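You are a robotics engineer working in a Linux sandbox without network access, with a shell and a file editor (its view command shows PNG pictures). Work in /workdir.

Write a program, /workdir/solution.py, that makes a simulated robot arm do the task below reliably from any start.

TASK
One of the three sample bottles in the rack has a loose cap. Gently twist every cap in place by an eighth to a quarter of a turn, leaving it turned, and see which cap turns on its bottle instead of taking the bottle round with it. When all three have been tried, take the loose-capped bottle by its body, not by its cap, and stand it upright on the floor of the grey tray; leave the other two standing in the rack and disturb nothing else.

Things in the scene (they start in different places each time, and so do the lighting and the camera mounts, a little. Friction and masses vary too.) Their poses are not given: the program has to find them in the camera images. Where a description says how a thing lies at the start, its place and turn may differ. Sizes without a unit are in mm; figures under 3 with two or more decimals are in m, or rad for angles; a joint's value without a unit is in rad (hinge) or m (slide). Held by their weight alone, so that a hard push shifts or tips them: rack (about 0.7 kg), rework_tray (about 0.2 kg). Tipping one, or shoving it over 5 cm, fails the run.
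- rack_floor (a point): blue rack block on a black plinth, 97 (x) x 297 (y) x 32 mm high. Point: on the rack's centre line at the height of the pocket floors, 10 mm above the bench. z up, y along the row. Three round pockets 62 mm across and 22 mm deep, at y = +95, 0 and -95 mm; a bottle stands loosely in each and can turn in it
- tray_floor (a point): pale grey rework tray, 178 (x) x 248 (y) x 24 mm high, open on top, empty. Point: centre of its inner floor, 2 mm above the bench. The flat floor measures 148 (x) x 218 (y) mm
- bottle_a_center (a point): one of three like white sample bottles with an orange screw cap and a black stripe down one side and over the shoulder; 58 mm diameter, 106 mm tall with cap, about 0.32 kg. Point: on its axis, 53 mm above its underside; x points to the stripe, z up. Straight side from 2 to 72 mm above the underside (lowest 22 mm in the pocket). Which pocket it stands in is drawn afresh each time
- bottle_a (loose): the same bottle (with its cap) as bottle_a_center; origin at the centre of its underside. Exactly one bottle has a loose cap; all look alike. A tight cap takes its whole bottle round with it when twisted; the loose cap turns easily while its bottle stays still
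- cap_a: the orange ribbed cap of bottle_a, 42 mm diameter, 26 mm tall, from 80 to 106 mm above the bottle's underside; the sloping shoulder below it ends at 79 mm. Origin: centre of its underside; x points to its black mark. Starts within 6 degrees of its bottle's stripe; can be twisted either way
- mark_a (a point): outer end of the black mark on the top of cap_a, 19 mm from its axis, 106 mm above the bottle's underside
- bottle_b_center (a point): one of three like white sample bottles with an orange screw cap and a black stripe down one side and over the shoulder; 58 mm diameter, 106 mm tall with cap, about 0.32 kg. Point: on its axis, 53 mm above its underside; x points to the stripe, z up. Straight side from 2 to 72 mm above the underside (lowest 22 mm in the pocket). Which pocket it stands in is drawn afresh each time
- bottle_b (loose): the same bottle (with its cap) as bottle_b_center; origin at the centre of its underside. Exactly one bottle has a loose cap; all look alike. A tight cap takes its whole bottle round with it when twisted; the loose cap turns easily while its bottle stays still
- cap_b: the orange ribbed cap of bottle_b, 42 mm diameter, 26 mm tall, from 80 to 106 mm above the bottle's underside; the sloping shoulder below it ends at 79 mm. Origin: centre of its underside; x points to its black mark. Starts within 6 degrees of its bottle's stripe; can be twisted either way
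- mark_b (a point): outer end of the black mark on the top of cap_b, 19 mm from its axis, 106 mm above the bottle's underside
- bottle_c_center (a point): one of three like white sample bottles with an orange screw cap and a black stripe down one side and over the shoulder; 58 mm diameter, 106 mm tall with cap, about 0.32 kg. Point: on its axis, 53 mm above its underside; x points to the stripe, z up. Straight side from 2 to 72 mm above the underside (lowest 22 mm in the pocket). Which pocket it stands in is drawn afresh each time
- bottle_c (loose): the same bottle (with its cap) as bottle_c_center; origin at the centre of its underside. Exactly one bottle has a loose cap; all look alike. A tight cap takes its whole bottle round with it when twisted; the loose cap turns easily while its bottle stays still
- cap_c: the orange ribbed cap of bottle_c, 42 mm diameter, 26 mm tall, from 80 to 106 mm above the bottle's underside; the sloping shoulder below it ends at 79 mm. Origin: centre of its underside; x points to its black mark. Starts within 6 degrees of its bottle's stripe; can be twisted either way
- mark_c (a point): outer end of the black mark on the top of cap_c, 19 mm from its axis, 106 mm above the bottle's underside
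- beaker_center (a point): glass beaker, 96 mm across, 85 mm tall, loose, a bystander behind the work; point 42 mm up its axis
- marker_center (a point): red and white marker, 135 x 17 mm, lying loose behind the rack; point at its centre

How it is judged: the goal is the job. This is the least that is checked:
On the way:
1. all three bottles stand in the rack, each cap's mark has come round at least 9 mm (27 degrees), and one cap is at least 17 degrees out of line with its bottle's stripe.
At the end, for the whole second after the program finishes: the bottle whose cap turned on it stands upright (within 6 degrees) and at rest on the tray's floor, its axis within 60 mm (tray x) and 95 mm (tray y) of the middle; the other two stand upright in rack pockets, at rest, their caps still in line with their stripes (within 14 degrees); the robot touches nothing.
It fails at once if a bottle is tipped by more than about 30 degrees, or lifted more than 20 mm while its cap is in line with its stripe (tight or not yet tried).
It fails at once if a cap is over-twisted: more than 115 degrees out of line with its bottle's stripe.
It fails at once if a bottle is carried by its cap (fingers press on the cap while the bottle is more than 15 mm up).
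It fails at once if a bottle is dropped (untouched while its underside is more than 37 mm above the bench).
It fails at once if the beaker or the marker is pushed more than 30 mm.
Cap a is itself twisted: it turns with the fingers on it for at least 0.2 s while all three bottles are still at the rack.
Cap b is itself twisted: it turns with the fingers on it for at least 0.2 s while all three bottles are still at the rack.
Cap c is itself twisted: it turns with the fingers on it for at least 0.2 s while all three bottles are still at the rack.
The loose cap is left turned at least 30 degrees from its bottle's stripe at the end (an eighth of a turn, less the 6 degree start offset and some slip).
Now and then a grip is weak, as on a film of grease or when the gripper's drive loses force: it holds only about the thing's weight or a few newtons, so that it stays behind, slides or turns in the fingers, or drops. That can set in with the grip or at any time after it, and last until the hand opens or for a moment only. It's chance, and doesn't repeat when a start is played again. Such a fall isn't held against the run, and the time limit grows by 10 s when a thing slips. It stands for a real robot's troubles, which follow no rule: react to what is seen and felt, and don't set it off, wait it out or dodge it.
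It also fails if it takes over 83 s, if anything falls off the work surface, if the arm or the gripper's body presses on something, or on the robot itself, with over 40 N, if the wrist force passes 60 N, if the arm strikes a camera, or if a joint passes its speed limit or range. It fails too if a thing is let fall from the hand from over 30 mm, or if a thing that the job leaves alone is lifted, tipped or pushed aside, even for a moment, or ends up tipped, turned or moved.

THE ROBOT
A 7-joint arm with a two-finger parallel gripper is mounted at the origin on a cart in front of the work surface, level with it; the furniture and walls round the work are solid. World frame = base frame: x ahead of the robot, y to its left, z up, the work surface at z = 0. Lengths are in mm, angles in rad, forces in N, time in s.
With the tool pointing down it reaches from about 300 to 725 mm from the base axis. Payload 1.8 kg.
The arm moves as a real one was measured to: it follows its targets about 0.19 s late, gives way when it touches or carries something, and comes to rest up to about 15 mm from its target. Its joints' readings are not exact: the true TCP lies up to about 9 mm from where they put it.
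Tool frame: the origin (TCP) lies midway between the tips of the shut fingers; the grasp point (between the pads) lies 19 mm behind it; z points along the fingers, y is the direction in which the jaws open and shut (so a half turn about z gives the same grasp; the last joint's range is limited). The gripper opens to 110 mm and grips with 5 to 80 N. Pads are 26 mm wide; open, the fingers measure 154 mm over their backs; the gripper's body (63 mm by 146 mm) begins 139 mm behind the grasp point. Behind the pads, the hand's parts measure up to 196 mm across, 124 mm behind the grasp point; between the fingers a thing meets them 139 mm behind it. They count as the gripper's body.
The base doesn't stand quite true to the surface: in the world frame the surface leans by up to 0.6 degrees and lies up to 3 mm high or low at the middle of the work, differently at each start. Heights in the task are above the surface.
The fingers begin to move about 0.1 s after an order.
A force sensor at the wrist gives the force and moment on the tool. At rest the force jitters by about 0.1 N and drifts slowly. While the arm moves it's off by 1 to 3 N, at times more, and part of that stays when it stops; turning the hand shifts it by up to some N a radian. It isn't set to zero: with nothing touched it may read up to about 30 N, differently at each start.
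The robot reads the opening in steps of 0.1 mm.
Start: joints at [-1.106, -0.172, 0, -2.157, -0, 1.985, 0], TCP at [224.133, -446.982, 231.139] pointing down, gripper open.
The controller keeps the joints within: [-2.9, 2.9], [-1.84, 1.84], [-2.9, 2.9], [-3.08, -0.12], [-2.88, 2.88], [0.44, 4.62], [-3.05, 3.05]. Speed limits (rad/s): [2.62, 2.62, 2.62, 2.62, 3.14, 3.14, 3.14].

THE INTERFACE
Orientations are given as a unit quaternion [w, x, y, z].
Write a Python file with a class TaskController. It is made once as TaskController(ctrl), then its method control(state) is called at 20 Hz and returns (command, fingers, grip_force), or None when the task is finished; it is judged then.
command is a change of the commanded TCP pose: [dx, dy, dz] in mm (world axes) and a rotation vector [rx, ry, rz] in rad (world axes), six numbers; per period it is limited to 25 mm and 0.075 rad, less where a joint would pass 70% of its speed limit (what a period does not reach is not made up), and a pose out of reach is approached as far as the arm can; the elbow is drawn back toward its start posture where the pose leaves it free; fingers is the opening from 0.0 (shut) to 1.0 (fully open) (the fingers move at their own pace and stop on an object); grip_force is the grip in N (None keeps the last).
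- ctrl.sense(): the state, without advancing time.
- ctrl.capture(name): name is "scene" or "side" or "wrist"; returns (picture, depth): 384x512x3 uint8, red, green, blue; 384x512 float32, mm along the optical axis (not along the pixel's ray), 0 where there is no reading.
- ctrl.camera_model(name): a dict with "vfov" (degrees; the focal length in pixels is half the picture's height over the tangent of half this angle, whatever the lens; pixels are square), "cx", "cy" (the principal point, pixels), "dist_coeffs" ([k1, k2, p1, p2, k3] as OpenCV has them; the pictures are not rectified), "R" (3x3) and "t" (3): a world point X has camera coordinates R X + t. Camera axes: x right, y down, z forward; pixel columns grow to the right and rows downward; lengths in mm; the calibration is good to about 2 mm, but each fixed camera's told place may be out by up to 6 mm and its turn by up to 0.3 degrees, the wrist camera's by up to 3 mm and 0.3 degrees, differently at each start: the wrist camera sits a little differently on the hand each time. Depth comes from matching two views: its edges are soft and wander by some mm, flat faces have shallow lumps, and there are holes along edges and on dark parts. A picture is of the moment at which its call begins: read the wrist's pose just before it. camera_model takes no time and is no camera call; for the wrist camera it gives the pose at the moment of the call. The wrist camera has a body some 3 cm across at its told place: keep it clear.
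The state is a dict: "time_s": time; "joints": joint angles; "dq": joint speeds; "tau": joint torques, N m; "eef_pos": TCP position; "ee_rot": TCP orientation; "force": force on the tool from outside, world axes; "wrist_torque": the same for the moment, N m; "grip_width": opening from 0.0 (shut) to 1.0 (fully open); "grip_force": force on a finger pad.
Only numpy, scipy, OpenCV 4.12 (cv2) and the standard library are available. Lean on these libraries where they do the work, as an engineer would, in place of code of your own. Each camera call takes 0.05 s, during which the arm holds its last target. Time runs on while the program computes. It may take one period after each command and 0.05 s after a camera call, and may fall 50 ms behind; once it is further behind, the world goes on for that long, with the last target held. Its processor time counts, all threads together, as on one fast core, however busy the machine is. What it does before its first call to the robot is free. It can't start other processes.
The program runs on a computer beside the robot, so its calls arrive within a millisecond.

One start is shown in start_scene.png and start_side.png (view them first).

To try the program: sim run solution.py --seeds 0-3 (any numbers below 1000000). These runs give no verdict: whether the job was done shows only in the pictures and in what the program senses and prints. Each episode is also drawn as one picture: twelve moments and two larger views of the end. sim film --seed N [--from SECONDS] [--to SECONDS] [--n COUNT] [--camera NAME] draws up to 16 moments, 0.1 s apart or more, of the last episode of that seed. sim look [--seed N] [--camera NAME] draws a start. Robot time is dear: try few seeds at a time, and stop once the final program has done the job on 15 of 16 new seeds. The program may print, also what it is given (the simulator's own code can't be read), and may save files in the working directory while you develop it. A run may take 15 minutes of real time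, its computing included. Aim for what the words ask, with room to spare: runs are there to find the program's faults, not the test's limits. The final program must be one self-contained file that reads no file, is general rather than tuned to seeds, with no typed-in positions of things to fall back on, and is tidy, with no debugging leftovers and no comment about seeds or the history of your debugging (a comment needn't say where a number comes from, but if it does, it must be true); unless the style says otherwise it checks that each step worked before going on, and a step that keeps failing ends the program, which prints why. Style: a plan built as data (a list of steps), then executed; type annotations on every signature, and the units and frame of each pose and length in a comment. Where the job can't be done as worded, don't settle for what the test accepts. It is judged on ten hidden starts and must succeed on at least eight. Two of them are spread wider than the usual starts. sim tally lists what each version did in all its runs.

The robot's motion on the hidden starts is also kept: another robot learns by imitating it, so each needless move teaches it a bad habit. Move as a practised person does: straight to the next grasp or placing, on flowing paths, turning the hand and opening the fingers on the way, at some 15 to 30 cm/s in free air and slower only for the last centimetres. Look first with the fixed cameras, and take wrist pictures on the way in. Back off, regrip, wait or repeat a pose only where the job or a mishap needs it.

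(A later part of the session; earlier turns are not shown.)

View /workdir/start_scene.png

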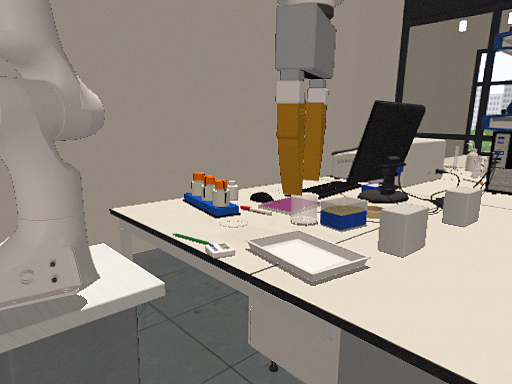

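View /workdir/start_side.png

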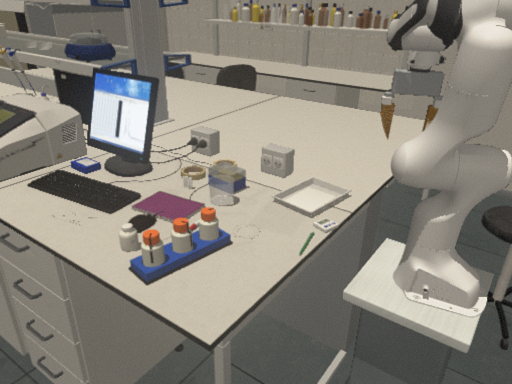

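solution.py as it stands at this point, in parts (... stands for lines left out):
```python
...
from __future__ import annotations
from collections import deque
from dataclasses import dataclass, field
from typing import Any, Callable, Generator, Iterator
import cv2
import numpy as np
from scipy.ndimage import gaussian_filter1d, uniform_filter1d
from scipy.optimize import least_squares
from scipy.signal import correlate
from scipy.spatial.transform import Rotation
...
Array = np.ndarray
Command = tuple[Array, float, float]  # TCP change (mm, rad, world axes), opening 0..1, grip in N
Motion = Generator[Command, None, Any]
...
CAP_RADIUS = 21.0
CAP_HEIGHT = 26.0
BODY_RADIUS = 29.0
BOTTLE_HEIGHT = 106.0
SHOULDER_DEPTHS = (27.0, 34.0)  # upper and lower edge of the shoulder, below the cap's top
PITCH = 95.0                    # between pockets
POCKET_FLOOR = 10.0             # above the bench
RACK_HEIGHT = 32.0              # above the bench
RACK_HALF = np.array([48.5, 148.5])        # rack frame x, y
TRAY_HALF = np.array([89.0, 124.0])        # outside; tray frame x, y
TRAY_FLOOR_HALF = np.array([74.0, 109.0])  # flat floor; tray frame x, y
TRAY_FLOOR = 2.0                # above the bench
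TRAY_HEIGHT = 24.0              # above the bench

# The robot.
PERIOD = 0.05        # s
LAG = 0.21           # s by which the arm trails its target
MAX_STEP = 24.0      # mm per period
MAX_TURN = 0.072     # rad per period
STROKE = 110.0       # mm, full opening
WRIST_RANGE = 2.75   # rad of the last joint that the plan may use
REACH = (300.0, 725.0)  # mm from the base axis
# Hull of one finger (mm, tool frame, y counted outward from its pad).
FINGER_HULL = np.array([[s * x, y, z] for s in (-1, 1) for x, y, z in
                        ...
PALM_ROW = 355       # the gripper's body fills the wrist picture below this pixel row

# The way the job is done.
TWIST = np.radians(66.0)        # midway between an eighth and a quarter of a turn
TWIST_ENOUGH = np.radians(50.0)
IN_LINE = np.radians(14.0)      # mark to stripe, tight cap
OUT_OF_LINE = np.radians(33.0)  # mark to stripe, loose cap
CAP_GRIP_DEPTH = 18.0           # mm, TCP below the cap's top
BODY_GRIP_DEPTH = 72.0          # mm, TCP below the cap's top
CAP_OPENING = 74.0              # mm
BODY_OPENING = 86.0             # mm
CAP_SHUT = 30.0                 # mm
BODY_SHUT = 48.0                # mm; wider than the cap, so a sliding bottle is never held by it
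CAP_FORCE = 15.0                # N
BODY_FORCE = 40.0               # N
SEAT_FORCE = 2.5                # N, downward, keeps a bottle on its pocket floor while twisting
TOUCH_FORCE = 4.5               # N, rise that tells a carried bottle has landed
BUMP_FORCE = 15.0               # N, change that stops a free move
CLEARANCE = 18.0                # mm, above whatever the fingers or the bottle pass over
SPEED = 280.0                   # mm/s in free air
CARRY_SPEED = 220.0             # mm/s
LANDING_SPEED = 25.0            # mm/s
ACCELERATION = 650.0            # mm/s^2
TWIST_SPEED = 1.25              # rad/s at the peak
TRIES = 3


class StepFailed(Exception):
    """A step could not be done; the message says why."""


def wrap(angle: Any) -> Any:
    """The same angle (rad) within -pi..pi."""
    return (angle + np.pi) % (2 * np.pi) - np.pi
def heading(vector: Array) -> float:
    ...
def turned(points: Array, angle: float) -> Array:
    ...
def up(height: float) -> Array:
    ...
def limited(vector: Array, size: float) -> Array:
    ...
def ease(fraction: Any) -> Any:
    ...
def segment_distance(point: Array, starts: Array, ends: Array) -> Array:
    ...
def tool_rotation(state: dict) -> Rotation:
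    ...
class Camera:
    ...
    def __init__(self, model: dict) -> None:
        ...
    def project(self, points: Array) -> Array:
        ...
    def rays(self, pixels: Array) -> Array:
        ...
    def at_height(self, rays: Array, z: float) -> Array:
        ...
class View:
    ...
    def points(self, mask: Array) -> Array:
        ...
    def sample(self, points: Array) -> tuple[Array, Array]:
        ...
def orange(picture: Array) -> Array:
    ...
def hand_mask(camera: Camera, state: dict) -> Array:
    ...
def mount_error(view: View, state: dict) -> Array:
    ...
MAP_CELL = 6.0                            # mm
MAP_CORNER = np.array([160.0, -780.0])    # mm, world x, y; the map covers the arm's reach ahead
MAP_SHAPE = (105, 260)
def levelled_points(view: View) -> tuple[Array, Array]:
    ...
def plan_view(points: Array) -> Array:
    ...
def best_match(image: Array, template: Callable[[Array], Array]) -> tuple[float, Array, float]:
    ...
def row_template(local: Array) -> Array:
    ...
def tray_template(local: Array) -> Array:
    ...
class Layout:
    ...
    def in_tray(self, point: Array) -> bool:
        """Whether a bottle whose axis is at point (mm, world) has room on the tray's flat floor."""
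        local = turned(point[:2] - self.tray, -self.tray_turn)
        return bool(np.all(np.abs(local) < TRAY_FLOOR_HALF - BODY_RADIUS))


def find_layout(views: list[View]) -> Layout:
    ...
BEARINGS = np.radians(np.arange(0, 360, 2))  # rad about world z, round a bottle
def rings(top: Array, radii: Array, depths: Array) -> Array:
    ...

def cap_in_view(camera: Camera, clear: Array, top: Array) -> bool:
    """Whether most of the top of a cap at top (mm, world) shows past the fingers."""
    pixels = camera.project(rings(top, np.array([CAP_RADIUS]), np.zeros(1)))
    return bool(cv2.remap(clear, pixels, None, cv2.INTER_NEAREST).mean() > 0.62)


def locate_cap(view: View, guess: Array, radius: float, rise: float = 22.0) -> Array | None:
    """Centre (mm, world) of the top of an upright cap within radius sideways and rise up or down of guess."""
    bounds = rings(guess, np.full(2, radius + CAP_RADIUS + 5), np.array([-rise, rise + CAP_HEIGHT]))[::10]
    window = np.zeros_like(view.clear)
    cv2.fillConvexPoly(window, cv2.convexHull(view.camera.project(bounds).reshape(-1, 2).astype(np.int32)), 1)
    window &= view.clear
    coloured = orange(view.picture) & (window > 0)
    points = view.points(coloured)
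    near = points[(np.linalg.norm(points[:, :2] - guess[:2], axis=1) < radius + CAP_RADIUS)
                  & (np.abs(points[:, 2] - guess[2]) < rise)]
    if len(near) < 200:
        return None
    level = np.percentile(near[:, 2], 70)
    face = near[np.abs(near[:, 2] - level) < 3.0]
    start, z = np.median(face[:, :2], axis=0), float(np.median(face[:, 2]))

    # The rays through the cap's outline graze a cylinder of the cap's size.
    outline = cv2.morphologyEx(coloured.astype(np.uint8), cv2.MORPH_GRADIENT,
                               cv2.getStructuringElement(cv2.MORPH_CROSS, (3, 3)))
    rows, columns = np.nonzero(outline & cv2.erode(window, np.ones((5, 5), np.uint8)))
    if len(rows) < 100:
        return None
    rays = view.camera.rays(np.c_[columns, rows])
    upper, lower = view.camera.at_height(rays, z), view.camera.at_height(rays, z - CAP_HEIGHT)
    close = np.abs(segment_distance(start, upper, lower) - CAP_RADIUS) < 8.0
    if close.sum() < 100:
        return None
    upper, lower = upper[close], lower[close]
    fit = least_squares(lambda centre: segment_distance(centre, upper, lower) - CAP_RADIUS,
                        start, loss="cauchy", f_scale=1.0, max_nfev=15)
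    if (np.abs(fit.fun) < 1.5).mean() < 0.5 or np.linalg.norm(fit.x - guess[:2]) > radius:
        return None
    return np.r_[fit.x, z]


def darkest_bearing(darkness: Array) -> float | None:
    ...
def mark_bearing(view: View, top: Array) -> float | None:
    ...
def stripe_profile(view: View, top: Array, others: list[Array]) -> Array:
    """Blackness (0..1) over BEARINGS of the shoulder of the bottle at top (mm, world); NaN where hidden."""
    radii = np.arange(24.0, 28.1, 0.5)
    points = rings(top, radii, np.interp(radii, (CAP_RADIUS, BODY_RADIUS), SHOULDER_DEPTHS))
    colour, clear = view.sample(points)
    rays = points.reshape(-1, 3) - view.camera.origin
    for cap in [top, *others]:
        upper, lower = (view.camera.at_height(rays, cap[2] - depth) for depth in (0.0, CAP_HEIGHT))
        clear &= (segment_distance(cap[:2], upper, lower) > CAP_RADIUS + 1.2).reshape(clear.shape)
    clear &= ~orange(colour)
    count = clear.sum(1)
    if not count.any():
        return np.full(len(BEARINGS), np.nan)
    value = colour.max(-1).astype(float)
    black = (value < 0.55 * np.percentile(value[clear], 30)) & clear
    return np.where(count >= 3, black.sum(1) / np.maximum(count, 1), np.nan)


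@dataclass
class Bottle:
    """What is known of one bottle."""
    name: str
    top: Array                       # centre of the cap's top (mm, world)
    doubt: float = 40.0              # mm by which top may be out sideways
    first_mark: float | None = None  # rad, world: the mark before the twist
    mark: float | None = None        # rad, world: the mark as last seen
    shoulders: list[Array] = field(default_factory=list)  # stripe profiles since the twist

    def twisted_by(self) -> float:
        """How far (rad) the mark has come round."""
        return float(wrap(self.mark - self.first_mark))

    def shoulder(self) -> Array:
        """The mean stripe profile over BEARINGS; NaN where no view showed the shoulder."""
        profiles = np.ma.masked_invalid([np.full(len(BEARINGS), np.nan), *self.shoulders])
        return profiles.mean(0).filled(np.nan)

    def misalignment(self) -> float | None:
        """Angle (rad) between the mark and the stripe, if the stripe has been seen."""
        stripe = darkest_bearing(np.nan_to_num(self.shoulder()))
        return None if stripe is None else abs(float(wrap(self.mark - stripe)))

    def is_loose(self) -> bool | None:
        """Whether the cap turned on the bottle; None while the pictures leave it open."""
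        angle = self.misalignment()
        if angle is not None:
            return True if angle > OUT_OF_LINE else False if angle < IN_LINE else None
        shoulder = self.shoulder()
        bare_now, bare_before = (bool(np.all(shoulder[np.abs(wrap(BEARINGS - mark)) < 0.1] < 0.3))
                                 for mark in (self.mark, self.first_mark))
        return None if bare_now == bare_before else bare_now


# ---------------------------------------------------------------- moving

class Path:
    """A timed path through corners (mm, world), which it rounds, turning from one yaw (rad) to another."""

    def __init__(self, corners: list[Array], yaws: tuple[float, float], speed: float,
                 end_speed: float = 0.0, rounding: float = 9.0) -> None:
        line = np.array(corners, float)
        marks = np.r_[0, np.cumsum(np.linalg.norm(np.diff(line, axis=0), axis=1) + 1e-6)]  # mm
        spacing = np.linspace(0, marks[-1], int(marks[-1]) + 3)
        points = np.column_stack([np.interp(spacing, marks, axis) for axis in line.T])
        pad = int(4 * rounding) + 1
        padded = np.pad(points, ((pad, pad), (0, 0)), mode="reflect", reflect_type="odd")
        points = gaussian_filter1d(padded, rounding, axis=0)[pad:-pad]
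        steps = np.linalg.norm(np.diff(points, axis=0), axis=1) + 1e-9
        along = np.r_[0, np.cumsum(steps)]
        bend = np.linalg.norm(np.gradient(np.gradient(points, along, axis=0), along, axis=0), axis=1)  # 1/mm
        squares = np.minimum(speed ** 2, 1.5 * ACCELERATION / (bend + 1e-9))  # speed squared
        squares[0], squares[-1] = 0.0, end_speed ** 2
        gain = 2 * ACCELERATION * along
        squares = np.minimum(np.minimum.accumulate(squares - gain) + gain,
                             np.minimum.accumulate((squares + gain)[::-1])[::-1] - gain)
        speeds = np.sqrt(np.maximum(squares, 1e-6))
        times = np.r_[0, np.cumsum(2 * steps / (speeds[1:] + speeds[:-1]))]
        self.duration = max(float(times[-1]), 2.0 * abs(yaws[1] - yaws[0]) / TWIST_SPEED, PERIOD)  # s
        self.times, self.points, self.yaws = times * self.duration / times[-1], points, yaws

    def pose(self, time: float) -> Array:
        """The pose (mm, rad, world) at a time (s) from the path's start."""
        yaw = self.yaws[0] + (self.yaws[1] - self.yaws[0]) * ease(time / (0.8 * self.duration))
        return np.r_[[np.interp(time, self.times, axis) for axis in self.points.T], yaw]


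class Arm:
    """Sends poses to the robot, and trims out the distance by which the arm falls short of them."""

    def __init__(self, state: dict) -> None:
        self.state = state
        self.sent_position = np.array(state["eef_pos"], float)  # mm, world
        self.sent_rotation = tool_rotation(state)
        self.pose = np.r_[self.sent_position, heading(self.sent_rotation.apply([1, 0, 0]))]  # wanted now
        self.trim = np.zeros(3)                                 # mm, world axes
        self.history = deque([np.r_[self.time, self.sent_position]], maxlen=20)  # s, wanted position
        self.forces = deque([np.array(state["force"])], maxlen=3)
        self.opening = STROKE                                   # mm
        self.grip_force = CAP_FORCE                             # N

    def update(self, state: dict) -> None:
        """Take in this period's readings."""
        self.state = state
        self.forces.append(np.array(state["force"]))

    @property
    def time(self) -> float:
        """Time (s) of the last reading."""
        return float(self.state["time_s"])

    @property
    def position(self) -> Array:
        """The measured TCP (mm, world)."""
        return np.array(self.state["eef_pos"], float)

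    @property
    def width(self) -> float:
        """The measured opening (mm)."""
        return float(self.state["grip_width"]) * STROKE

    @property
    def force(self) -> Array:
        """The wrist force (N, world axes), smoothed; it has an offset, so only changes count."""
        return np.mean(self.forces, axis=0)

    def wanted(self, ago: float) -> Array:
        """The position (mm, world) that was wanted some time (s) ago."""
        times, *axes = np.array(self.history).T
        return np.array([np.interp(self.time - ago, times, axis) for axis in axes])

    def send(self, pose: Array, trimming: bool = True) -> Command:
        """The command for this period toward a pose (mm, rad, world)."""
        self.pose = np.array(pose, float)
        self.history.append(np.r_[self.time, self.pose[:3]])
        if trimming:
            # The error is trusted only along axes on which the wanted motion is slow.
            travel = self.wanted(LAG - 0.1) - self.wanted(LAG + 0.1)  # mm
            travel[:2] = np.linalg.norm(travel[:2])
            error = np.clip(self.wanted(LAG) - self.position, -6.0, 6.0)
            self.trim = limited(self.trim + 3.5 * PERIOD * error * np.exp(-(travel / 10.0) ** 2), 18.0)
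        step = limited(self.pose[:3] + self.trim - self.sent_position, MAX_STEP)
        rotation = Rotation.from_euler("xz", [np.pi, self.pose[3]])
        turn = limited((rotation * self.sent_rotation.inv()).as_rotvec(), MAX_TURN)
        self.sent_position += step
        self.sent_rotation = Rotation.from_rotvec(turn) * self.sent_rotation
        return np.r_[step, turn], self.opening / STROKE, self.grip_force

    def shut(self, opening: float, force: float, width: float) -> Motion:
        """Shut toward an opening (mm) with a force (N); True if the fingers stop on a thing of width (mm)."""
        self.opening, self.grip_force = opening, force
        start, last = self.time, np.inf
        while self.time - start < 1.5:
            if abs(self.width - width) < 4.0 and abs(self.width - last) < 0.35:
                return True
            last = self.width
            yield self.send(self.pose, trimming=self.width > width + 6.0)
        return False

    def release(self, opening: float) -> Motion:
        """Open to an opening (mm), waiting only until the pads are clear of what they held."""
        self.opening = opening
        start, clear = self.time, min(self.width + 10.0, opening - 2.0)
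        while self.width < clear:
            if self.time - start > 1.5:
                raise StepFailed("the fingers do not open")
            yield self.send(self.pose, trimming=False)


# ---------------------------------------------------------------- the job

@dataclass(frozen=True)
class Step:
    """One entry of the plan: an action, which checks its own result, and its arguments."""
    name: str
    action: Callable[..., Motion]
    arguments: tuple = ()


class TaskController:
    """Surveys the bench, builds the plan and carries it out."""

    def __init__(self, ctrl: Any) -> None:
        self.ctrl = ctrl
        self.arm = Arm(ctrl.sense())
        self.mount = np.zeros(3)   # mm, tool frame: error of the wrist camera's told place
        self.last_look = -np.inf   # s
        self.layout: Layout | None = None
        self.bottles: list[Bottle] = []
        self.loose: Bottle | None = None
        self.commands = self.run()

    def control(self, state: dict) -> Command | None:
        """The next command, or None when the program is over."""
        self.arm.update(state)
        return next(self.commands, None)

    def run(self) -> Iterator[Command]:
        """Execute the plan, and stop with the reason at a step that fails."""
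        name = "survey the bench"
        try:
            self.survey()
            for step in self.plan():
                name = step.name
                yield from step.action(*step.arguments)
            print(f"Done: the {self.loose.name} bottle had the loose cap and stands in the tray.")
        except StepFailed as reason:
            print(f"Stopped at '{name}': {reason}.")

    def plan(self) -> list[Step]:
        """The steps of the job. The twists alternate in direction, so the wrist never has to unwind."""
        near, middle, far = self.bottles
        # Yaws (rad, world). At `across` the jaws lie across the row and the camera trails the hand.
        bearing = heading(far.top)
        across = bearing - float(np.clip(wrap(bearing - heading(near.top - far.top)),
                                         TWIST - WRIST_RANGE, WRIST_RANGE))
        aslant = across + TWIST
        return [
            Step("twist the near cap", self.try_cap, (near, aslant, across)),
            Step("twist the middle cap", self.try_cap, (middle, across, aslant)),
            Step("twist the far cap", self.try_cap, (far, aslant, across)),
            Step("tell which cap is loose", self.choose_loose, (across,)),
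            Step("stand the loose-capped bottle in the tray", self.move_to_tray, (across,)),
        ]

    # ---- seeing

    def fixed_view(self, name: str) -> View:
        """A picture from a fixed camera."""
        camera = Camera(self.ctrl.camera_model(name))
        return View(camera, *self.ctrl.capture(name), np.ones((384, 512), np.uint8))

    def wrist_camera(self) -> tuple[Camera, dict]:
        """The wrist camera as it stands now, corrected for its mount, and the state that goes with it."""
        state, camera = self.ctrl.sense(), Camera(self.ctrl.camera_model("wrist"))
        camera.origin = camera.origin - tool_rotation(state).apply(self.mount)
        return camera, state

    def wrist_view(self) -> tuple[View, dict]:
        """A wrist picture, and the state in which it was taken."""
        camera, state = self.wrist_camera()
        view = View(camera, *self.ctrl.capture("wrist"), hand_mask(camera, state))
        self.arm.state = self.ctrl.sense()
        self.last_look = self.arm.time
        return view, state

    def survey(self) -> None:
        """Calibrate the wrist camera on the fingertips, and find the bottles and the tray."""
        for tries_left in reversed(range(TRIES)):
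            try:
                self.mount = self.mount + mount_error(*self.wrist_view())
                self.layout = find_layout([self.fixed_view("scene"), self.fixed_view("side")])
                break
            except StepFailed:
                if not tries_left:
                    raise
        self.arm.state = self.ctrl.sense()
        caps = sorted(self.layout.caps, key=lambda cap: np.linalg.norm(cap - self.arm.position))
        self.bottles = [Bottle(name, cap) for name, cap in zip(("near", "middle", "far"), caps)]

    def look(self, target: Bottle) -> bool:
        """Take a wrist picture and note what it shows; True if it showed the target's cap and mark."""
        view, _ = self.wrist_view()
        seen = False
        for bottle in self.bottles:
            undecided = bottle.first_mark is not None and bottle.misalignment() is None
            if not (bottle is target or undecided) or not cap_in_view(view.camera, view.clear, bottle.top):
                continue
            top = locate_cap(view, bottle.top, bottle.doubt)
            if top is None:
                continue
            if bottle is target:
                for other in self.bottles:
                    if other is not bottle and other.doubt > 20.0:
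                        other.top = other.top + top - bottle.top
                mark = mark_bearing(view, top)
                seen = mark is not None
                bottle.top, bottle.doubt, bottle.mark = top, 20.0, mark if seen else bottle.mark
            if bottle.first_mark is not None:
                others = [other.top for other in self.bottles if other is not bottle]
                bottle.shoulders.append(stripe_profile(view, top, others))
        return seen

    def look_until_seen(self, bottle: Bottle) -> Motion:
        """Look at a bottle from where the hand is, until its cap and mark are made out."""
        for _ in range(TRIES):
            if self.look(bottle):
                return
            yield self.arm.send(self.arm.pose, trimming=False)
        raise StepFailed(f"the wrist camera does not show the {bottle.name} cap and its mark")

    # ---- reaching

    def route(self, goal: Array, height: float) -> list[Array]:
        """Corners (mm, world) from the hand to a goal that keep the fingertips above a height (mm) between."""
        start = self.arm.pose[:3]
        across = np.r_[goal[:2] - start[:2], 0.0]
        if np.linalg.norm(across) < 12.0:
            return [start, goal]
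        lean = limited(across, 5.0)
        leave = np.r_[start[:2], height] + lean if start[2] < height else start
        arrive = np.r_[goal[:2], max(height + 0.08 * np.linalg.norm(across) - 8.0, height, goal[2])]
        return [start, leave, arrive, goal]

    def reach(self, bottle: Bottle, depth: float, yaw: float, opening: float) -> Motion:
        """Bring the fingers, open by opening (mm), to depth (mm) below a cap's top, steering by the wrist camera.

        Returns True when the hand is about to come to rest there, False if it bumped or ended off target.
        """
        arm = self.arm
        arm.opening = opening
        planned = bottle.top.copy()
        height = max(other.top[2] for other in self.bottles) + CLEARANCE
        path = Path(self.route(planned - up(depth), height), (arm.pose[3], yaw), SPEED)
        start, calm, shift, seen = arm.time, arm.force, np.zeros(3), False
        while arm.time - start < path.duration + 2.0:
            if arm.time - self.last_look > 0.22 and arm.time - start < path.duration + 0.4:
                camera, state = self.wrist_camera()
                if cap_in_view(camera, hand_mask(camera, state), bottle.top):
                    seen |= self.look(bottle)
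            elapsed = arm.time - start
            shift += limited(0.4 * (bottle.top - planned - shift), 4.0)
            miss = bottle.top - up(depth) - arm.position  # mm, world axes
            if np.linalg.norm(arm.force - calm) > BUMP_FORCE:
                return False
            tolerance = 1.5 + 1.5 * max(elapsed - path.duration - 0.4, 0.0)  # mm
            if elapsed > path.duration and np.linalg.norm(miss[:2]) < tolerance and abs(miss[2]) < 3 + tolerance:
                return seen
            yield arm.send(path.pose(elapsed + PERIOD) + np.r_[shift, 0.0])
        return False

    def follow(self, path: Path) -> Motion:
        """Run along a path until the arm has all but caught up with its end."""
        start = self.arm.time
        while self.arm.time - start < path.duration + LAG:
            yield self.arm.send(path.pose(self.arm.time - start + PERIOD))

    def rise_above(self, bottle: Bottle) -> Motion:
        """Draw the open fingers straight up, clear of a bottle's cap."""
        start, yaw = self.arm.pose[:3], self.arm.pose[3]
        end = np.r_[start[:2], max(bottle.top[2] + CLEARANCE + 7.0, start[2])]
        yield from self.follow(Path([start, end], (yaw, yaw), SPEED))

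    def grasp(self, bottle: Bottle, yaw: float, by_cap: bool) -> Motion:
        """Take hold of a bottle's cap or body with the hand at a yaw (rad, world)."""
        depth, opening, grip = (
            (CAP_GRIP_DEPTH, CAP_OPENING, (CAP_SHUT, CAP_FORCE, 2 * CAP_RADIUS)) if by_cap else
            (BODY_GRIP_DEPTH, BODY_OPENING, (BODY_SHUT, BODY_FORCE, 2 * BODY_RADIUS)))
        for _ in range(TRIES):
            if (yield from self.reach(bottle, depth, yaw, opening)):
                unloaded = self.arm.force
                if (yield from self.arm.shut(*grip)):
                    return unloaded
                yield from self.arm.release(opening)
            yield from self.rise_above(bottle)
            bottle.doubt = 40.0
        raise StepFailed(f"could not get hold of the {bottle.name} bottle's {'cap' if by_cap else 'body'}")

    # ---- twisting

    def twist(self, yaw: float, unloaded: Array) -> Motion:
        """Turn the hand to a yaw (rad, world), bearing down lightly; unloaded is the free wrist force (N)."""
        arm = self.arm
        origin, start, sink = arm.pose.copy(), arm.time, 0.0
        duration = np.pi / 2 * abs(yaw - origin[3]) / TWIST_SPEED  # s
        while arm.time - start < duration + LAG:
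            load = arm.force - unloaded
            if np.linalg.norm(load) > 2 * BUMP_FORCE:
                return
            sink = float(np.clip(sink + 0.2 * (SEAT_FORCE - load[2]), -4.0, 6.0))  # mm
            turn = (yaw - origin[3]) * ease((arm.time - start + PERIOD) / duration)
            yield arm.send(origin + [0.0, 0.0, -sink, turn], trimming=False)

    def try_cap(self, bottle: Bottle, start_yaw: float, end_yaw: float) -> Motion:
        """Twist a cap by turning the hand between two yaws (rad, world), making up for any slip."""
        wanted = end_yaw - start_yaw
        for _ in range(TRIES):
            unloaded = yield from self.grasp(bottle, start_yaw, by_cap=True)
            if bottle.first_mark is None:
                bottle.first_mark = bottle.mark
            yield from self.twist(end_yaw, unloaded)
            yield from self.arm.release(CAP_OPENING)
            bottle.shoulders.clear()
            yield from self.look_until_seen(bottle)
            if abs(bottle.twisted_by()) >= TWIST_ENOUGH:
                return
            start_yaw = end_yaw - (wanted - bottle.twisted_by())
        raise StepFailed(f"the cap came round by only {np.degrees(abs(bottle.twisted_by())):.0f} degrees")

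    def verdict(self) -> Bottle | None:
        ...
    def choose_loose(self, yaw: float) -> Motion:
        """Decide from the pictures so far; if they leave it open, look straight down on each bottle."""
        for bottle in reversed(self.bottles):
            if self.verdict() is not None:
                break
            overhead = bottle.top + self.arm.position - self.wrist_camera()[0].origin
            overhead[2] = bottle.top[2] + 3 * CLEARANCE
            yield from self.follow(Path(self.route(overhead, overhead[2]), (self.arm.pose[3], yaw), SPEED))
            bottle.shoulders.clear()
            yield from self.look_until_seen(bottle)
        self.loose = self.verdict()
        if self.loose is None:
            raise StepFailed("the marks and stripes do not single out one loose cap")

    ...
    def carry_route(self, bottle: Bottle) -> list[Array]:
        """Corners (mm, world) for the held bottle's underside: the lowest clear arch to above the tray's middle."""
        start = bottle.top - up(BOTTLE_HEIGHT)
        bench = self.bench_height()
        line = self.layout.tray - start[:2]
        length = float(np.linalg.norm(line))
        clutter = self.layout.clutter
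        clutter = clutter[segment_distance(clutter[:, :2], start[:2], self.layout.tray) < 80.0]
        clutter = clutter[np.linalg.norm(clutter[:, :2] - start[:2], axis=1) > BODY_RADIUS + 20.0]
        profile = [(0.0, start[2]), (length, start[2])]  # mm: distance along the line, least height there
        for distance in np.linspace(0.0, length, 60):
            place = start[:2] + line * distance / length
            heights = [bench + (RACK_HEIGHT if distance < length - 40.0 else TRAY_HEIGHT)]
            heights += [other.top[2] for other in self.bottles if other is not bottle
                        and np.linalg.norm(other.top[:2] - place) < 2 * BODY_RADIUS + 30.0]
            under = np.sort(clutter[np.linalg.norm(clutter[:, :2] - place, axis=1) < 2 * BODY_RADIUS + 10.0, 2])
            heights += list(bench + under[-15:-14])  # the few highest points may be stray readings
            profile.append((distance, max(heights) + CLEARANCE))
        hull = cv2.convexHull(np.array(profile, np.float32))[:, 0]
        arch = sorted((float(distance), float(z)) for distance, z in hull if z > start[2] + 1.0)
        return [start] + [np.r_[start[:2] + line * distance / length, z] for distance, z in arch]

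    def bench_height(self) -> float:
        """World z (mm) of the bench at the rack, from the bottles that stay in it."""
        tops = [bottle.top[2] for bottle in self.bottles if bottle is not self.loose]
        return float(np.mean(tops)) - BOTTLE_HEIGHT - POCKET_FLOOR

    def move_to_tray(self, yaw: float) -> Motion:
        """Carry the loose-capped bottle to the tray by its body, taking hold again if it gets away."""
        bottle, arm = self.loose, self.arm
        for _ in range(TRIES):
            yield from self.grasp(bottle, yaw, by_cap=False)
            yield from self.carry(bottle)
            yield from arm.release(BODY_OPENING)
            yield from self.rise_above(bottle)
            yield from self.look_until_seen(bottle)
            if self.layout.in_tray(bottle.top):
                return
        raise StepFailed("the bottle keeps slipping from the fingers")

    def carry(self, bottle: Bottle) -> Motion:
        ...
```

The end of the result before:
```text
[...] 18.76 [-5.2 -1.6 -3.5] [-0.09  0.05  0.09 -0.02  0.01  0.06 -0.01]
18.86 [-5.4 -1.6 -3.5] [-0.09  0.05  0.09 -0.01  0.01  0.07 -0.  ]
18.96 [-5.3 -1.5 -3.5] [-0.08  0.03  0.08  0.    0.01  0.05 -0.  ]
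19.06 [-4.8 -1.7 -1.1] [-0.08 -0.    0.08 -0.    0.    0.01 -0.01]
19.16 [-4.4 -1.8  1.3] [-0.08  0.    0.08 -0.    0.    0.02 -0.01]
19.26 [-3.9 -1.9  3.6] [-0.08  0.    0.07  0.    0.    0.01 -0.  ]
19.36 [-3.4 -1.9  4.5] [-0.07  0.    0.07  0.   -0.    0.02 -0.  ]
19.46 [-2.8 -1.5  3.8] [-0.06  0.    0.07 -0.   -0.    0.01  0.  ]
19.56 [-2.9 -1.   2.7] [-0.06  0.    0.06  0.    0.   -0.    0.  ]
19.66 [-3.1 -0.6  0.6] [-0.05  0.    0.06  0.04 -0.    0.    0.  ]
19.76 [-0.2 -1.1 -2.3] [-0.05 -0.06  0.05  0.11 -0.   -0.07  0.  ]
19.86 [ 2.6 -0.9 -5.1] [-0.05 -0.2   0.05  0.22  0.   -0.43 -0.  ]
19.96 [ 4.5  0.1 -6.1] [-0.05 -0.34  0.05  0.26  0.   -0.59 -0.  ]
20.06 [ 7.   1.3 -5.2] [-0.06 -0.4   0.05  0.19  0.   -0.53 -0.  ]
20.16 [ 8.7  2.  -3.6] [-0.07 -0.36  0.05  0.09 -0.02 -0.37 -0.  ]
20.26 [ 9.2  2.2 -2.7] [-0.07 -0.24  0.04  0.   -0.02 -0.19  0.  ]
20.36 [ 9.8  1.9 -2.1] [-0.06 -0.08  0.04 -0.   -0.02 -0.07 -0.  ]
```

```bash
cd /workdir; python3 - <<'E'
s=open('solution.py').read()
def rep(a,b):
    global s
    assert s.count(a)==1,(s.count(a),a); s=s.replace(a,b)
def between(a,b,new):
    global s
    i=s.index(a); j=s.index(b,i) if b else len(s); s=s[:i]+new+s[j:]
rep("LAG = 0.21           # s by which the arm trails its target","LAG = 0.25           # s by which the arm trails its target, on average")
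between("CAP_GRIP_DEPTH =","class StepFailed",'''CAP_GRIP_DEPTH = 17.0           # mm, TCP below the cap's top
BODY_GRIP_DEPTH = 70.0          # mm, TCP below the cap's top
CAP_OPENING = 82.0              # mm
BODY_OPENING = 100.0            # mm
CAP_SHUT = 30.0                 # mm
BODY_SHUT = 47.0                # mm; wider than the cap, so a sliding bottle is never held by it
CAP_FORCE = 15.0                # N
BODY_FORCE = 40.0               # N
FIRM_FORCE = 70.0               # N, once the bottle has slipped
SEAT_FORCE = 2.0                # N, downward, keeps a bottle on its pocket floor while twisting
TOUCH_FORCE = 4.0               # N, rise that tells a carried bottle has landed
BUMP_FORCE = 15.0               # N, change that stops a move
SLIP = 6.0                      # mm by which a bottle must sink in the fingers to count as slipping
CLEARANCE = 20.0                # mm, above whatever the fingers pass over
CARRY_CLEARANCE = 26.0          # mm, above whatever the bottle passes over
SPEED = 280.0                   # mm/s in free air
CARRY_SPEED = 240.0             # mm/s
NEAR_SPEED = 35.0               # mm/s next to a contact; it rises with the distance from it
ACCELERATION = 650.0            # mm/s^2
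TWIST_SPEED = 1.3               # rad/s at the peak
LOOK_INTERVAL = 0.22            # s between wrist pictures on the move
ROUGH, FAIR, FINE = 45.0, 30.0, 20.0  # mm searched for a cap: unseen by the wrist, neighbour seen, seen
TRIES = 3


''')
rep("doubt: float = 40.0              # mm by which top may be out sideways","doubt: float = ROUGH             # mm by which top may be out sideways")
between("class Path:","        line = np.array(corners",'''class Path:
    """A timed path through corners (mm, world), which it rounds, turning from one yaw (rad) to another.

    The speed (mm/s) eases off toward the end if careful_end, and near the start if careful_start.
    """

    def __init__(self, corners: list[Array], yaws: tuple[float, float], speed: float,
                 careful_start: bool = False, careful_end: bool = False) -> None:
        rounding = 9.0  # mm
''')
rep("        squares[0], squares[-1] = 0.0, end_speed ** 2\n",'''        if careful_start:
            squares = np.minimum(squares, (NEAR_SPEED + 4.0 * along) ** 2)
        if careful_end:
            squares = np.minimum(squares, (NEAR_SPEED + 4.0 * (along[-1] - along)) ** 2)
        squares[[0, -1]] = 0.0
''')
rep("        self.history = deque([np.r_[self.time, self.sent_position]], maxlen=20)  # s, wanted position","        self.history = deque([np.r_[self.time, self.sent_position]], maxlen=12)  # s, sent position")
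rep("        self.opening = STROKE  ","        self.unloaded = self.force                              # N, just before the last grip closed\n        self.speed = 0.0                                        # mm/s, measured\n        self.opening = STROKE  ")
rep('''        self.state = state
        self.forces.append''','''        elapsed = max(state["time_s"] - self.time, PERIOD)
        self.speed = float(np.linalg.norm(state["eef_pos"] - self.position)) / elapsed
        self.state = state
        self.forces.append''')
between("    def wanted(self","        step = limited",'''    def expected_position(self) -> Array:
        """Where (mm, world) the targets sent so far would have put an arm with a lag but no friction."""
        times, *axes = np.array(self.history).T
        moments = self.time - LAG + np.linspace(-0.1, 0.1, 5)
        return np.array([np.interp(moments, times, axis).mean() for axis in axes])

    def send(self, pose: Array, trimmed: tuple[int, int, int] = ALL_AXES) -> Command:
        """The command for this period toward a pose (mm, rad, world); the trim adapts on the flagged axes."""
        self.pose = np.array(pose, float)
        shortfall = limited(self.expected_position() - self.position, 18.0)
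        self.trim += 0.35 * (shortfall - self.trim) * trimmed
''')
rep("        self.sent_position += step\n","        self.sent_position += step\n        self.history.append(np.r_[self.time, self.sent_position])\n")
rep("class Path:","ALL_AXES, SIDEWAYS, NO_AXES = (1, 1, 1), (1, 1, 0), (0, 0, 0)  # flags for world x, y, z\n\n\nclass Path:")
between("    def shut(self","    def release",'''    def holds(self, width: float) -> bool:
        """Whether the pads rest on a thing of about this width (mm); they sink in a little."""
        return width - 7.5 < self.width < width + 3.0

    def shut(self, opening: float, force: float, width: float) -> Motion:
        """Shut toward an opening (mm); True once the pads press with the force (N) on a thing of width (mm)."""
        self.opening, self.grip_force = opening, force
        start = self.time
        while self.time - start < 1.0:
            if self.width > width + 3.0:
                self.unloaded = self.force
            if self.holds(width) and self.state["grip_force"] > 0.7 * force:
                return True
            yield self.send(self.pose, SIDEWAYS)
        return False

''')
s=s.replace("trimming=False","NO_AXES")
rep("if other is not bottle and other.doubt > 20.0:\n                        other.top = other.top + top - bottle.top","if other is not bottle and min(other.doubt, bottle.doubt) > FINE:\n                        other.top, other.doubt = other.top + top - bottle.top, FAIR")
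rep("= top, 20.0, mark","= top, FINE, mark")
between("    def route(self","    def follow",'''    def route(self, goal: Array, yaw: float) -> list[Array]:
        """Corners (mm, world) from the hand to a goal, over the caps unless they pass between the open jaws."""
        start = self.arm.pose[:3]
        height = self.safe_height()
        travel = np.r_[goal[:2] - start[:2], 0.0]
        distance = float(np.linalg.norm(travel))
        astride = start[2] < height - CLEARANCE and all(
            abs(np.sin(angle - heading(travel))) < 0.25 for angle in (yaw, self.arm.pose[3]))
        if distance < 15.0 or astride:
            return [start, goal]
        leave = np.r_[start[:2], height] + limited(travel, 5.0) if start[2] < height else start
        arrive = np.r_[goal[:2], max(height + 0.08 * (distance - PITCH), height, goal[2])]
        return [start, leave, arrive, goal]

    def safe_height(self) -> float:
        """World z (mm) at which the fingertips clear every cap."""
        return max(bottle.top[2] for bottle in self.bottles) + CLEARANCE

    def reach(self, bottle: Bottle, depth: float, yaw: float, opening: float) -> Motion:
        """Bring the fingers, open by opening (mm), to depth (mm) below a cap's top, at a yaw (rad, world).

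        Wrist pictures steer the way in. True once the hand is there; False if it bumped or never got there.
        """
        arm = self.arm
        arm.opening = opening
        planned = bottle.top.copy()
        path = Path(self.route(planned - up(depth), yaw), (arm.pose[3], yaw), SPEED, careful_end=True)
        start, calm, seen = arm.time, arm.force, False
        waited, shift = 0.0, np.zeros(3)  # s; mm, world axes
        while arm.time - start < path.duration + 2.5 and np.linalg.norm(arm.force - calm) < BUMP_FORCE:
            arrived = arm.time - start - waited - path.duration  # s since the path's end
            if arm.time - self.last_look > LOOK_INTERVAL and (arrived < 0.1 or not seen):
                camera, state = self.wrist_camera()
                if arrived > -0.6 and not seen or cap_in_view(camera, hand_mask(camera, state), bottle.top):
                    seen |= self.look(bottle)
            miss = bottle.top - up(depth) - arm.position  # mm, world axes
            tolerance = 2.0 + 2.0 * max(arrived - 0.5, 0.0)  # mm
            if seen and arrived > 0 and arm.speed < 35.0 and max(np.hypot(*miss[:2]), abs(miss[2]) / 2) < tolerance:
                return True
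            shift += limited(0.5 * (bottle.top - planned - shift), 5.0)
            pose = path.pose(arm.time - start - waited + PERIOD) + np.r_[shift, 0.0]
            if bottle.doubt > FAIR and pose[2] < self.safe_height():  # never go down on an unseen cap
                waited, pose = waited + PERIOD, arm.pose
            yield arm.send(pose)
        return False

''')
between("    def follow","    # ---- twisting",'''    def go(self, corners: list[Array], yaw: float) -> Motion:
        """Run through corners (mm, world) to a yaw (rad, world), until the arm has all but caught up."""
        arm = self.arm
        path, start = Path(corners, (arm.pose[3], yaw), SPEED), arm.time
        while arm.time - start < path.duration + LAG:
            yield arm.send(path.pose(arm.time - start + PERIOD))

    def rise_above(self, bottle: Bottle) -> Motion:
        """Draw the open fingers straight up, clear of a bottle's cap."""
        start = self.arm.pose[:3]
        end = np.r_[start[:2], max(bottle.top[2] + 1.5 * CLEARANCE, start[2])]
        yield from self.go([start, end], self.arm.pose[3])

    def grasp(self, bottle: Bottle, yaw: float, by_cap: bool) -> Motion:
        """Take hold of a bottle's cap or body with the hand at a yaw (rad, world)."""
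        depth, opening, grip = (
            (CAP_GRIP_DEPTH, CAP_OPENING, (CAP_SHUT, CAP_FORCE, 2 * CAP_RADIUS)) if by_cap else
            (BODY_GRIP_DEPTH, BODY_OPENING, (BODY_SHUT, BODY_FORCE, 2 * BODY_RADIUS)))
        for _ in range(TRIES):
            if not (yield from self.reach(bottle, depth, yaw, opening)):
                self.arm.pose[:3] = self.arm.position
                yield from self.rise_above(bottle)
                bottle.doubt = ROUGH
            elif (yield from self.arm.shut(*grip)):
                return
            else:
                yield from self.arm.release(opening)
        raise StepFailed(f"could not get hold of the {bottle.name} bottle's {'cap' if by_cap else 'body'}")

''')
between("    def twist(self","    def try_cap",'''    def twist(self, yaw: float) -> Motion:
        """Turn the hand in place to a yaw (rad, world), bearing down lightly; stops early if it binds."""
        arm = self.arm
        origin, start, sink = arm.pose.copy(), arm.time, 1.5
        duration = np.pi / 2 * abs(yaw - origin[3]) / TWIST_SPEED  # s
        while arm.time - start < duration + LAG - 0.1 and np.linalg.norm(arm.force - arm.unloaded) < BUMP_FORCE:
            sink = float(np.clip(sink + 0.15 * (SEAT_FORCE + arm.unloaded[2] - arm.force[2]), -2.0, 6.0))  # mm
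            turn = (yaw - origin[3]) * ease((arm.time - start + PERIOD) / duration)
            yield arm.send(origin + [0.0, 0.0, -sink, turn], SIDEWAYS)
        arm.pose[2] = origin[2]

''')
rep("unloaded = yield from self.grasp","yield from self.grasp");rep("self.twist(end_yaw, unloaded)","self.twist(end_yaw)")
rep('''overhead[2] = bottle.top[2] + 3 * CLEARANCE
            yield from self.follow(Path(self.route(overhead, overhead[2]), (self.arm.pose[3], yaw), SPEED))''','''overhead[2] = self.safe_height() + 2 * CLEARANCE
            yield from self.go(self.route(overhead, yaw), yaw)''')
rep("max(heights) + CLEARANCE","max(heights) + CARRY_CLEARANCE")
rep("TRAY_FLOOR_HALF - BODY_RADIUS))","TRAY_FLOOR_HALF - BODY_RADIUS - 5.0))")
between("    def move_to_tray",None,'''    def sag(self, grip: Array) -> float | None:
        """How far (mm) the cap's top has sunk from grip (mm, tool frame); None if it is not to be seen there."""
        view, state = self.wrist_view()
        held = state["eef_pos"] + tool_rotation(state).apply(grip)
        face = cap_face(view, cap_pixels(view, held - up(15.0), 8.0, 30.0)[0], held - up(15.0), 8.0, 30.0)
        return None if face is None else float(held[2] - face[2])

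    def carry(self, bottle: Bottle) -> Motion:
        """Carry the held bottle until it stands in the tray, is back where it stood, or has got away.

        Leaves in bottle.top the best guess of where it is.
        """
        arm = self.arm
        stand, yaw = bottle.top.copy(), arm.pose[3]
        grip = tool_rotation(arm.state).inv().apply(stand - arm.position)   # mm, tool frame: the cap's top
        to_hand = arm.position - stand + up(BOTTLE_HEIGHT)                  # mm, underside to TCP
        floor = np.r_[self.layout.tray, self.bench_height() + TRAY_FLOOR]   # mm, world
        corners = [corner + to_hand for corner in [*self.carry_route(bottle), floor + up(6.0)]]
        path = Path([arm.pose[:3], *corners[1:]], (yaw, yaw), CARRY_SPEED, careful_start=True, careful_end=True)
        start, hanging = arm.time, arm.force
        sunk, lift = 0.0, 0.0  # mm: the bottle's slip in the fingers, and the hand's rise to make up for it
        while arm.holds(2 * BODY_RADIUS):
            bottle.top = arm.position - to_hand + up(BOTTLE_HEIGHT - sunk)
            gap = bottle.top[2] - BOTTLE_HEIGHT - floor[2]  # mm under the bottle
            landing = gap < 16.0 and np.linalg.norm(bottle.top[:2] - floor[:2]) < 25.0
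            if landing and arm.force[2] - hanging[2] > TOUCH_FORCE:
                break
            if np.linalg.norm(arm.force - hanging) > 2 * BUMP_FORCE or arm.time - start > path.duration + 2.0:
                raise StepFailed("the bottle is blocked or finds no floor, so the hand keeps hold of it")
            if not landing:
                hanging = hanging + 0.15 * (arm.force - hanging)
            if not landing and arm.time - self.last_look > LOOK_INTERVAL and arm.position[2] > to_hand[2] + floor[2]:
                sunk = self.sag(grip) or sunk
                raised = arm.position[2] - to_hand[2] + BOTTLE_HEIGHT - sunk - stand[2]  # mm
                if sunk > SLIP and raised < 12.0 and np.linalg.norm(bottle.top[:2] - stand[:2]) < 10.0:
                    bottle.top = stand
                    if raised > 3.0:
                        yield from self.go([arm.position, corners[0] + up(sunk)], yaw)
                    break
                if sunk > SLIP:
                    arm.grip_force = FIRM_FORCE
            lift += float(np.clip(sunk - lift, -5.0, 5.0)) * (sunk > SLIP)
            elapsed = arm.time - start + PERIOD
            creep = NEAR_SPEED * max(elapsed - path.duration + PERIOD, 0.0)  # mm beyond the path's end
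            yield arm.send(path.pose(elapsed) + [0.0, 0.0, lift - creep, 0.0])
        else:
            bottle.top[2], bottle.doubt = floor[2] + BOTTLE_HEIGHT + POCKET_FLOOR, 2 * ROUGH
        arm.pose[:3] = arm.position

    def find_again(self, bottle: Bottle) -> Motion:
        """Find a bottle that got away from the fingers, from above the place where it went."""
        yaw = self.arm.pose[3]
        others = [other.top for other in self.bottles if other is not bottle]
        for backing in (0.0, 40.0, 80.0):  # mm along the tool's -x, which brings the camera over the place
            if backing:
                vantage = np.r_[bottle.top[:2] - turned(np.array([backing, 0.0]), yaw),
                                self.safe_height() + backing]
                yield from self.go(self.route(vantage, yaw), yaw)
            view, _ = self.wrist_view()
            for other in others:
                outline = view.camera.project(rings(other, np.full(2, BODY_RADIUS), np.array([0.0, CAP_HEIGHT])))
                cv2.fillConvexPoly(view.clear, cv2.convexHull(outline.reshape(-1, 2).astype(np.int32)), 0)
            top = locate_cap(view, bottle.top, bottle.doubt)
            if top is not None:
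                bottle.top, bottle.doubt = top, FINE
                return
        raise StepFailed("the bottle slipped from the fingers and is not standing upright anywhere near")

    def stands_in_tray(self, bottle: Bottle) -> bool:
        """Whether a bottle's cap is where it would be with the bottle upright on the tray's floor."""
        height = bottle.top[2] - self.bench_height() - TRAY_FLOOR  # mm
        return self.layout.in_tray(bottle.top) and abs(height - BOTTLE_HEIGHT) < 12.0

    def move_to_tray(self, yaw: float) -> Motion:
        """Take the loose-capped bottle by its body to the tray, taking hold again if it slips."""
        bottle = self.loose
        for _ in range(TRIES + 1):
            yield from self.grasp(bottle, yaw, by_cap=False)
            yield from self.carry(bottle)
            yield from self.arm.release(BODY_OPENING)
            if bottle.doubt > FINE:
                yield from self.find_again(bottle)
            if self.layout.in_tray(bottle.top):
                yield from self.rise_above(bottle)
                yield from self.look_until_seen(bottle)
                if self.stands_in_tray(bottle):
                    return
        raise StepFailed("the bottle keeps slipping from the fingers")
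''')
between("def locate_cap","    # The rays through",'''def search_window(view: View, guess: Array, radius: float, rise: float) -> Array:
    """1 at the clear pixels that could show a cap within radius sideways and rise up or down (mm) of guess."""
    bounds = rings(guess, np.full(2, radius + CAP_RADIUS + 5), np.array([-rise, rise + CAP_HEIGHT]))[::10]
    window = np.zeros_like(view.clear)
    cv2.fillConvexPoly(window, cv2.convexHull(view.camera.project(bounds).reshape(-1, 2).astype(np.int32)), 1)
    return window & view.clear


def cap_face(view: View, guess: Array, radius: float, rise: float) -> Array | None:
    """Rough centre (mm, world) of a cap's flat top, from depth, within radius and rise (mm) of guess."""
    points = view.points(orange(view.picture) & (search_window(view, guess, radius, rise) > 0))
    near = points[(np.linalg.norm(points[:, :2] - guess[:2], axis=1) < radius + CAP_RADIUS)
                  & (np.abs(points[:, 2] - guess[2]) < rise)]
    if len(near) < 200:
        return None
    level = np.percentile(near[:, 2], 70, method="nearest")
    return np.median(near[np.abs(near[:, 2] - level) < 3.0], axis=0)


def locate_cap(view: View, guess: Array, radius: float, rise: float = 24.0) -> Array | None:
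    """Centre (mm, world) of the top of an upright cap within radius sideways and rise up or down of guess."""
    face = cap_face(view, guess, radius, rise)
    if face is None:
        return None
    start, z = face[:2], float(face[2])
    window = search_window(view, face, 10.0, 3.0)
    coloured = orange(view.picture) & (window > 0)

''')
rep("cap_face(view, cap_pixels(view, held - up(15.0), 8.0, 30.0)[0], held - up(15.0), 8.0, 30.0)","cap_face(view, held - up(20.0), 3.0, 28.0)")
open('solution.py','w').write(s)
t=open('tail.txt').read()
t=t.replace("    def control(","""    def sag(s,g):
        r=super().sag(g); s.ev('sag',r); s.S=getattr(s,'S',[])+[r]; return r
    def twist(s,y):
        e=s.arm.position-s.arm.pose[:3]; yield from super().twist(y); print('  twist err',e,s.arm.position-s.arm.pose[:3],'load',s.arm.force-s.arm.unloaded)
    def carry(s,b):
        t=s.arm.time; s.tc=t; s.S=[]; yield from super().carry(b); print(f'{t:.1f}-{s.arm.time:.1f} carry',b.top,b.doubt,'floor gap %.1f'%(b.top[2]-108-s.bench_height()),[x and round(x,1) for x in s.S])
    def control(""")
open('tail.txt','w').write(t)
E
cat solution.py tail.txt > dev.py; sim run dev.py --seeds 1-3
```

```text
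seed 1: ran (21.34 s, 0.24 s of it while the program computed)
  peaks (forces smoothed over 0.04 s; joint_speed as a share of its limit): {'wrist_N': 5.88, 'joint_speed': 0.4}
  printed:
    0.3-3.5 reach near True miss [-0.5  0.4 19.6] trim [ 1.3 -2.4  0.3]
      twist err [ 0.6  0.6 -2.9] [ 1.3 -0.5 -2.3] load [-0.8 -1.6  1.6]
    5.6-7.2 reach middle True miss [ 2.2  1.  17.2] trim [-0.1  3.7  4.3]
      twist err [-0.4 -0.2  1.2] [-0.2 -0.1  1.3] load [1.  2.5 0.9]
    9.3-11.9 reach far True miss [-3.  -1.2 16.4] trim [-4.1  0.6 -1.1]
      twist err [ 1.   0.4 -1.1] [ 0.1  0.1 -1. ] load [-1.  -0.7  1.6]
    14.0-15.7 reach near True miss [-0.3 -1.5 69.2] trim [ 5.8  3.9 -1.1]
    16.0-18.6 carry [ 573.7 -176.3  113.2] 20.0 floor gap 0.5 [0.2, 0.3, 0.3, 0.3, 0.3, 0.3, 0.3, 0.3]
    Done: the near bottle had the loose cap and stands in the tray.
    tag 1695 [('near', -65, 60, True), ('middle', 63, 5, False), ('far', -66, 4, False)] [ 575.2 -179.6  113.1] [ 571. -177.]
seed 2: ran (22.0 s, 0.15 s of it while the program computed)
  peaks (forces smoothed over 0.04 s; joint_speed as a share of its limit): {'wrist_N': 10.01, 'joint_speed': 0.4}
  printed:
    0.2-3.7 reach near True miss [-1.3  1.4 19.7] trim [ 2.1 -1.4  0.3]
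      twist err [ 1.2  0.1 -3.2] [-0.2 -0.5 -2.6] load [-0.6 -1.   2.1]
    5.8-7.7 reach middle True miss [-2.9 -0.5 17.2] trim [-7.  -1.2  6.2]
      twist err [ 2.2 -0.5  1.3] [-0.6  1.   0.9] load [2.  0.5 0.5]
    9.8-12.2 reach far True miss [-2.9  0.6 17.6] trim [-2.2  0.1 -1.1]
      twist err [ 1.1 -0.2 -2.2] [-1.  -0.1 -2.1] load [-1.3 -0.1  1.9]
    14.3-16.4 reach near True miss [ 2.6 -0.6 68.7] trim [ 3.5  1.2 -2.4]
    16.7-19.3 carry [ 516.3 -116.6  111.2] 20.0 floor gap -3.0 [0.1, 0.2, 0.2, 0.2, 0.2, 0.1, 0.2]
    Done: the near bottle had the loose cap and stands in the tray.
    tag 430 [('near', -64, 69, True), ('middle', 62, 1, False), ('far', -67, 4, False)] [ 514.6 -119.3  111.7] [ 517. -117.]
seed 3: ran (22.13 s, 0.18 s of it while the program computed)
  peaks (forces smoothed over 0.04 s; joint_speed as a share of its limit): {'wrist_N': 6.46, 'joint_speed': 0.4}
  printed:
    0.3-3.5 reach near True miss [-0.5  0.5 19.7] trim [ 1.5 -2.4  0.4]
      twist err [ 0.6  0.5 -3. ] [ 1.9 -0.7 -2.3] load [1.5 0.9 1.6]
    5.6-7.1 reach middle True miss [ 0.6  1.5 16.2] trim [ 1.9  2.9 -0.5]
      twist err [-0.5  0.3 -0.9] [ 0.7 -0.2 -0.6] load [-0.5  0.3  1.6]
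    9.2-11.8 reach far True miss [-3.3 -1.  18.8] trim [-5.8 -1.5  2.1]
      twist err [ 0.7 -0.3 -1.5] [-0.1 -0.2 -1.1] load [0.2 0.1 1.8]
    13.9-15.5 reach middle True miss [ 1.9 -0.8 69.9] trim [ 2.   4.7 -2.7]
    15.8-19.5 carry [ 471.8 -243.6  110.1] 20.0 floor gap -1.1 [0.2, 0.3, 0.3, 0.3, 0.4, 0.2, 0.2, 0.3, 0.3, 0.3, 0.3]
    Done: the middle bottle had the loose cap and stands in the tray.
    tag 5259 [('near', -64, 0, False), ('middle', 60, 67, True), ('far', -62, None, False)] [ 470.2 -246.1  109.9] [ 469. -243.]
seed 1 drawn, picture: /workdir/pics/film_13_1.png
seed 2 drawn, picture: /workdir/pics/film_13_2.png
seed 3 drawn, picture: /workdir/pics/film_13_3.png
3 run
```

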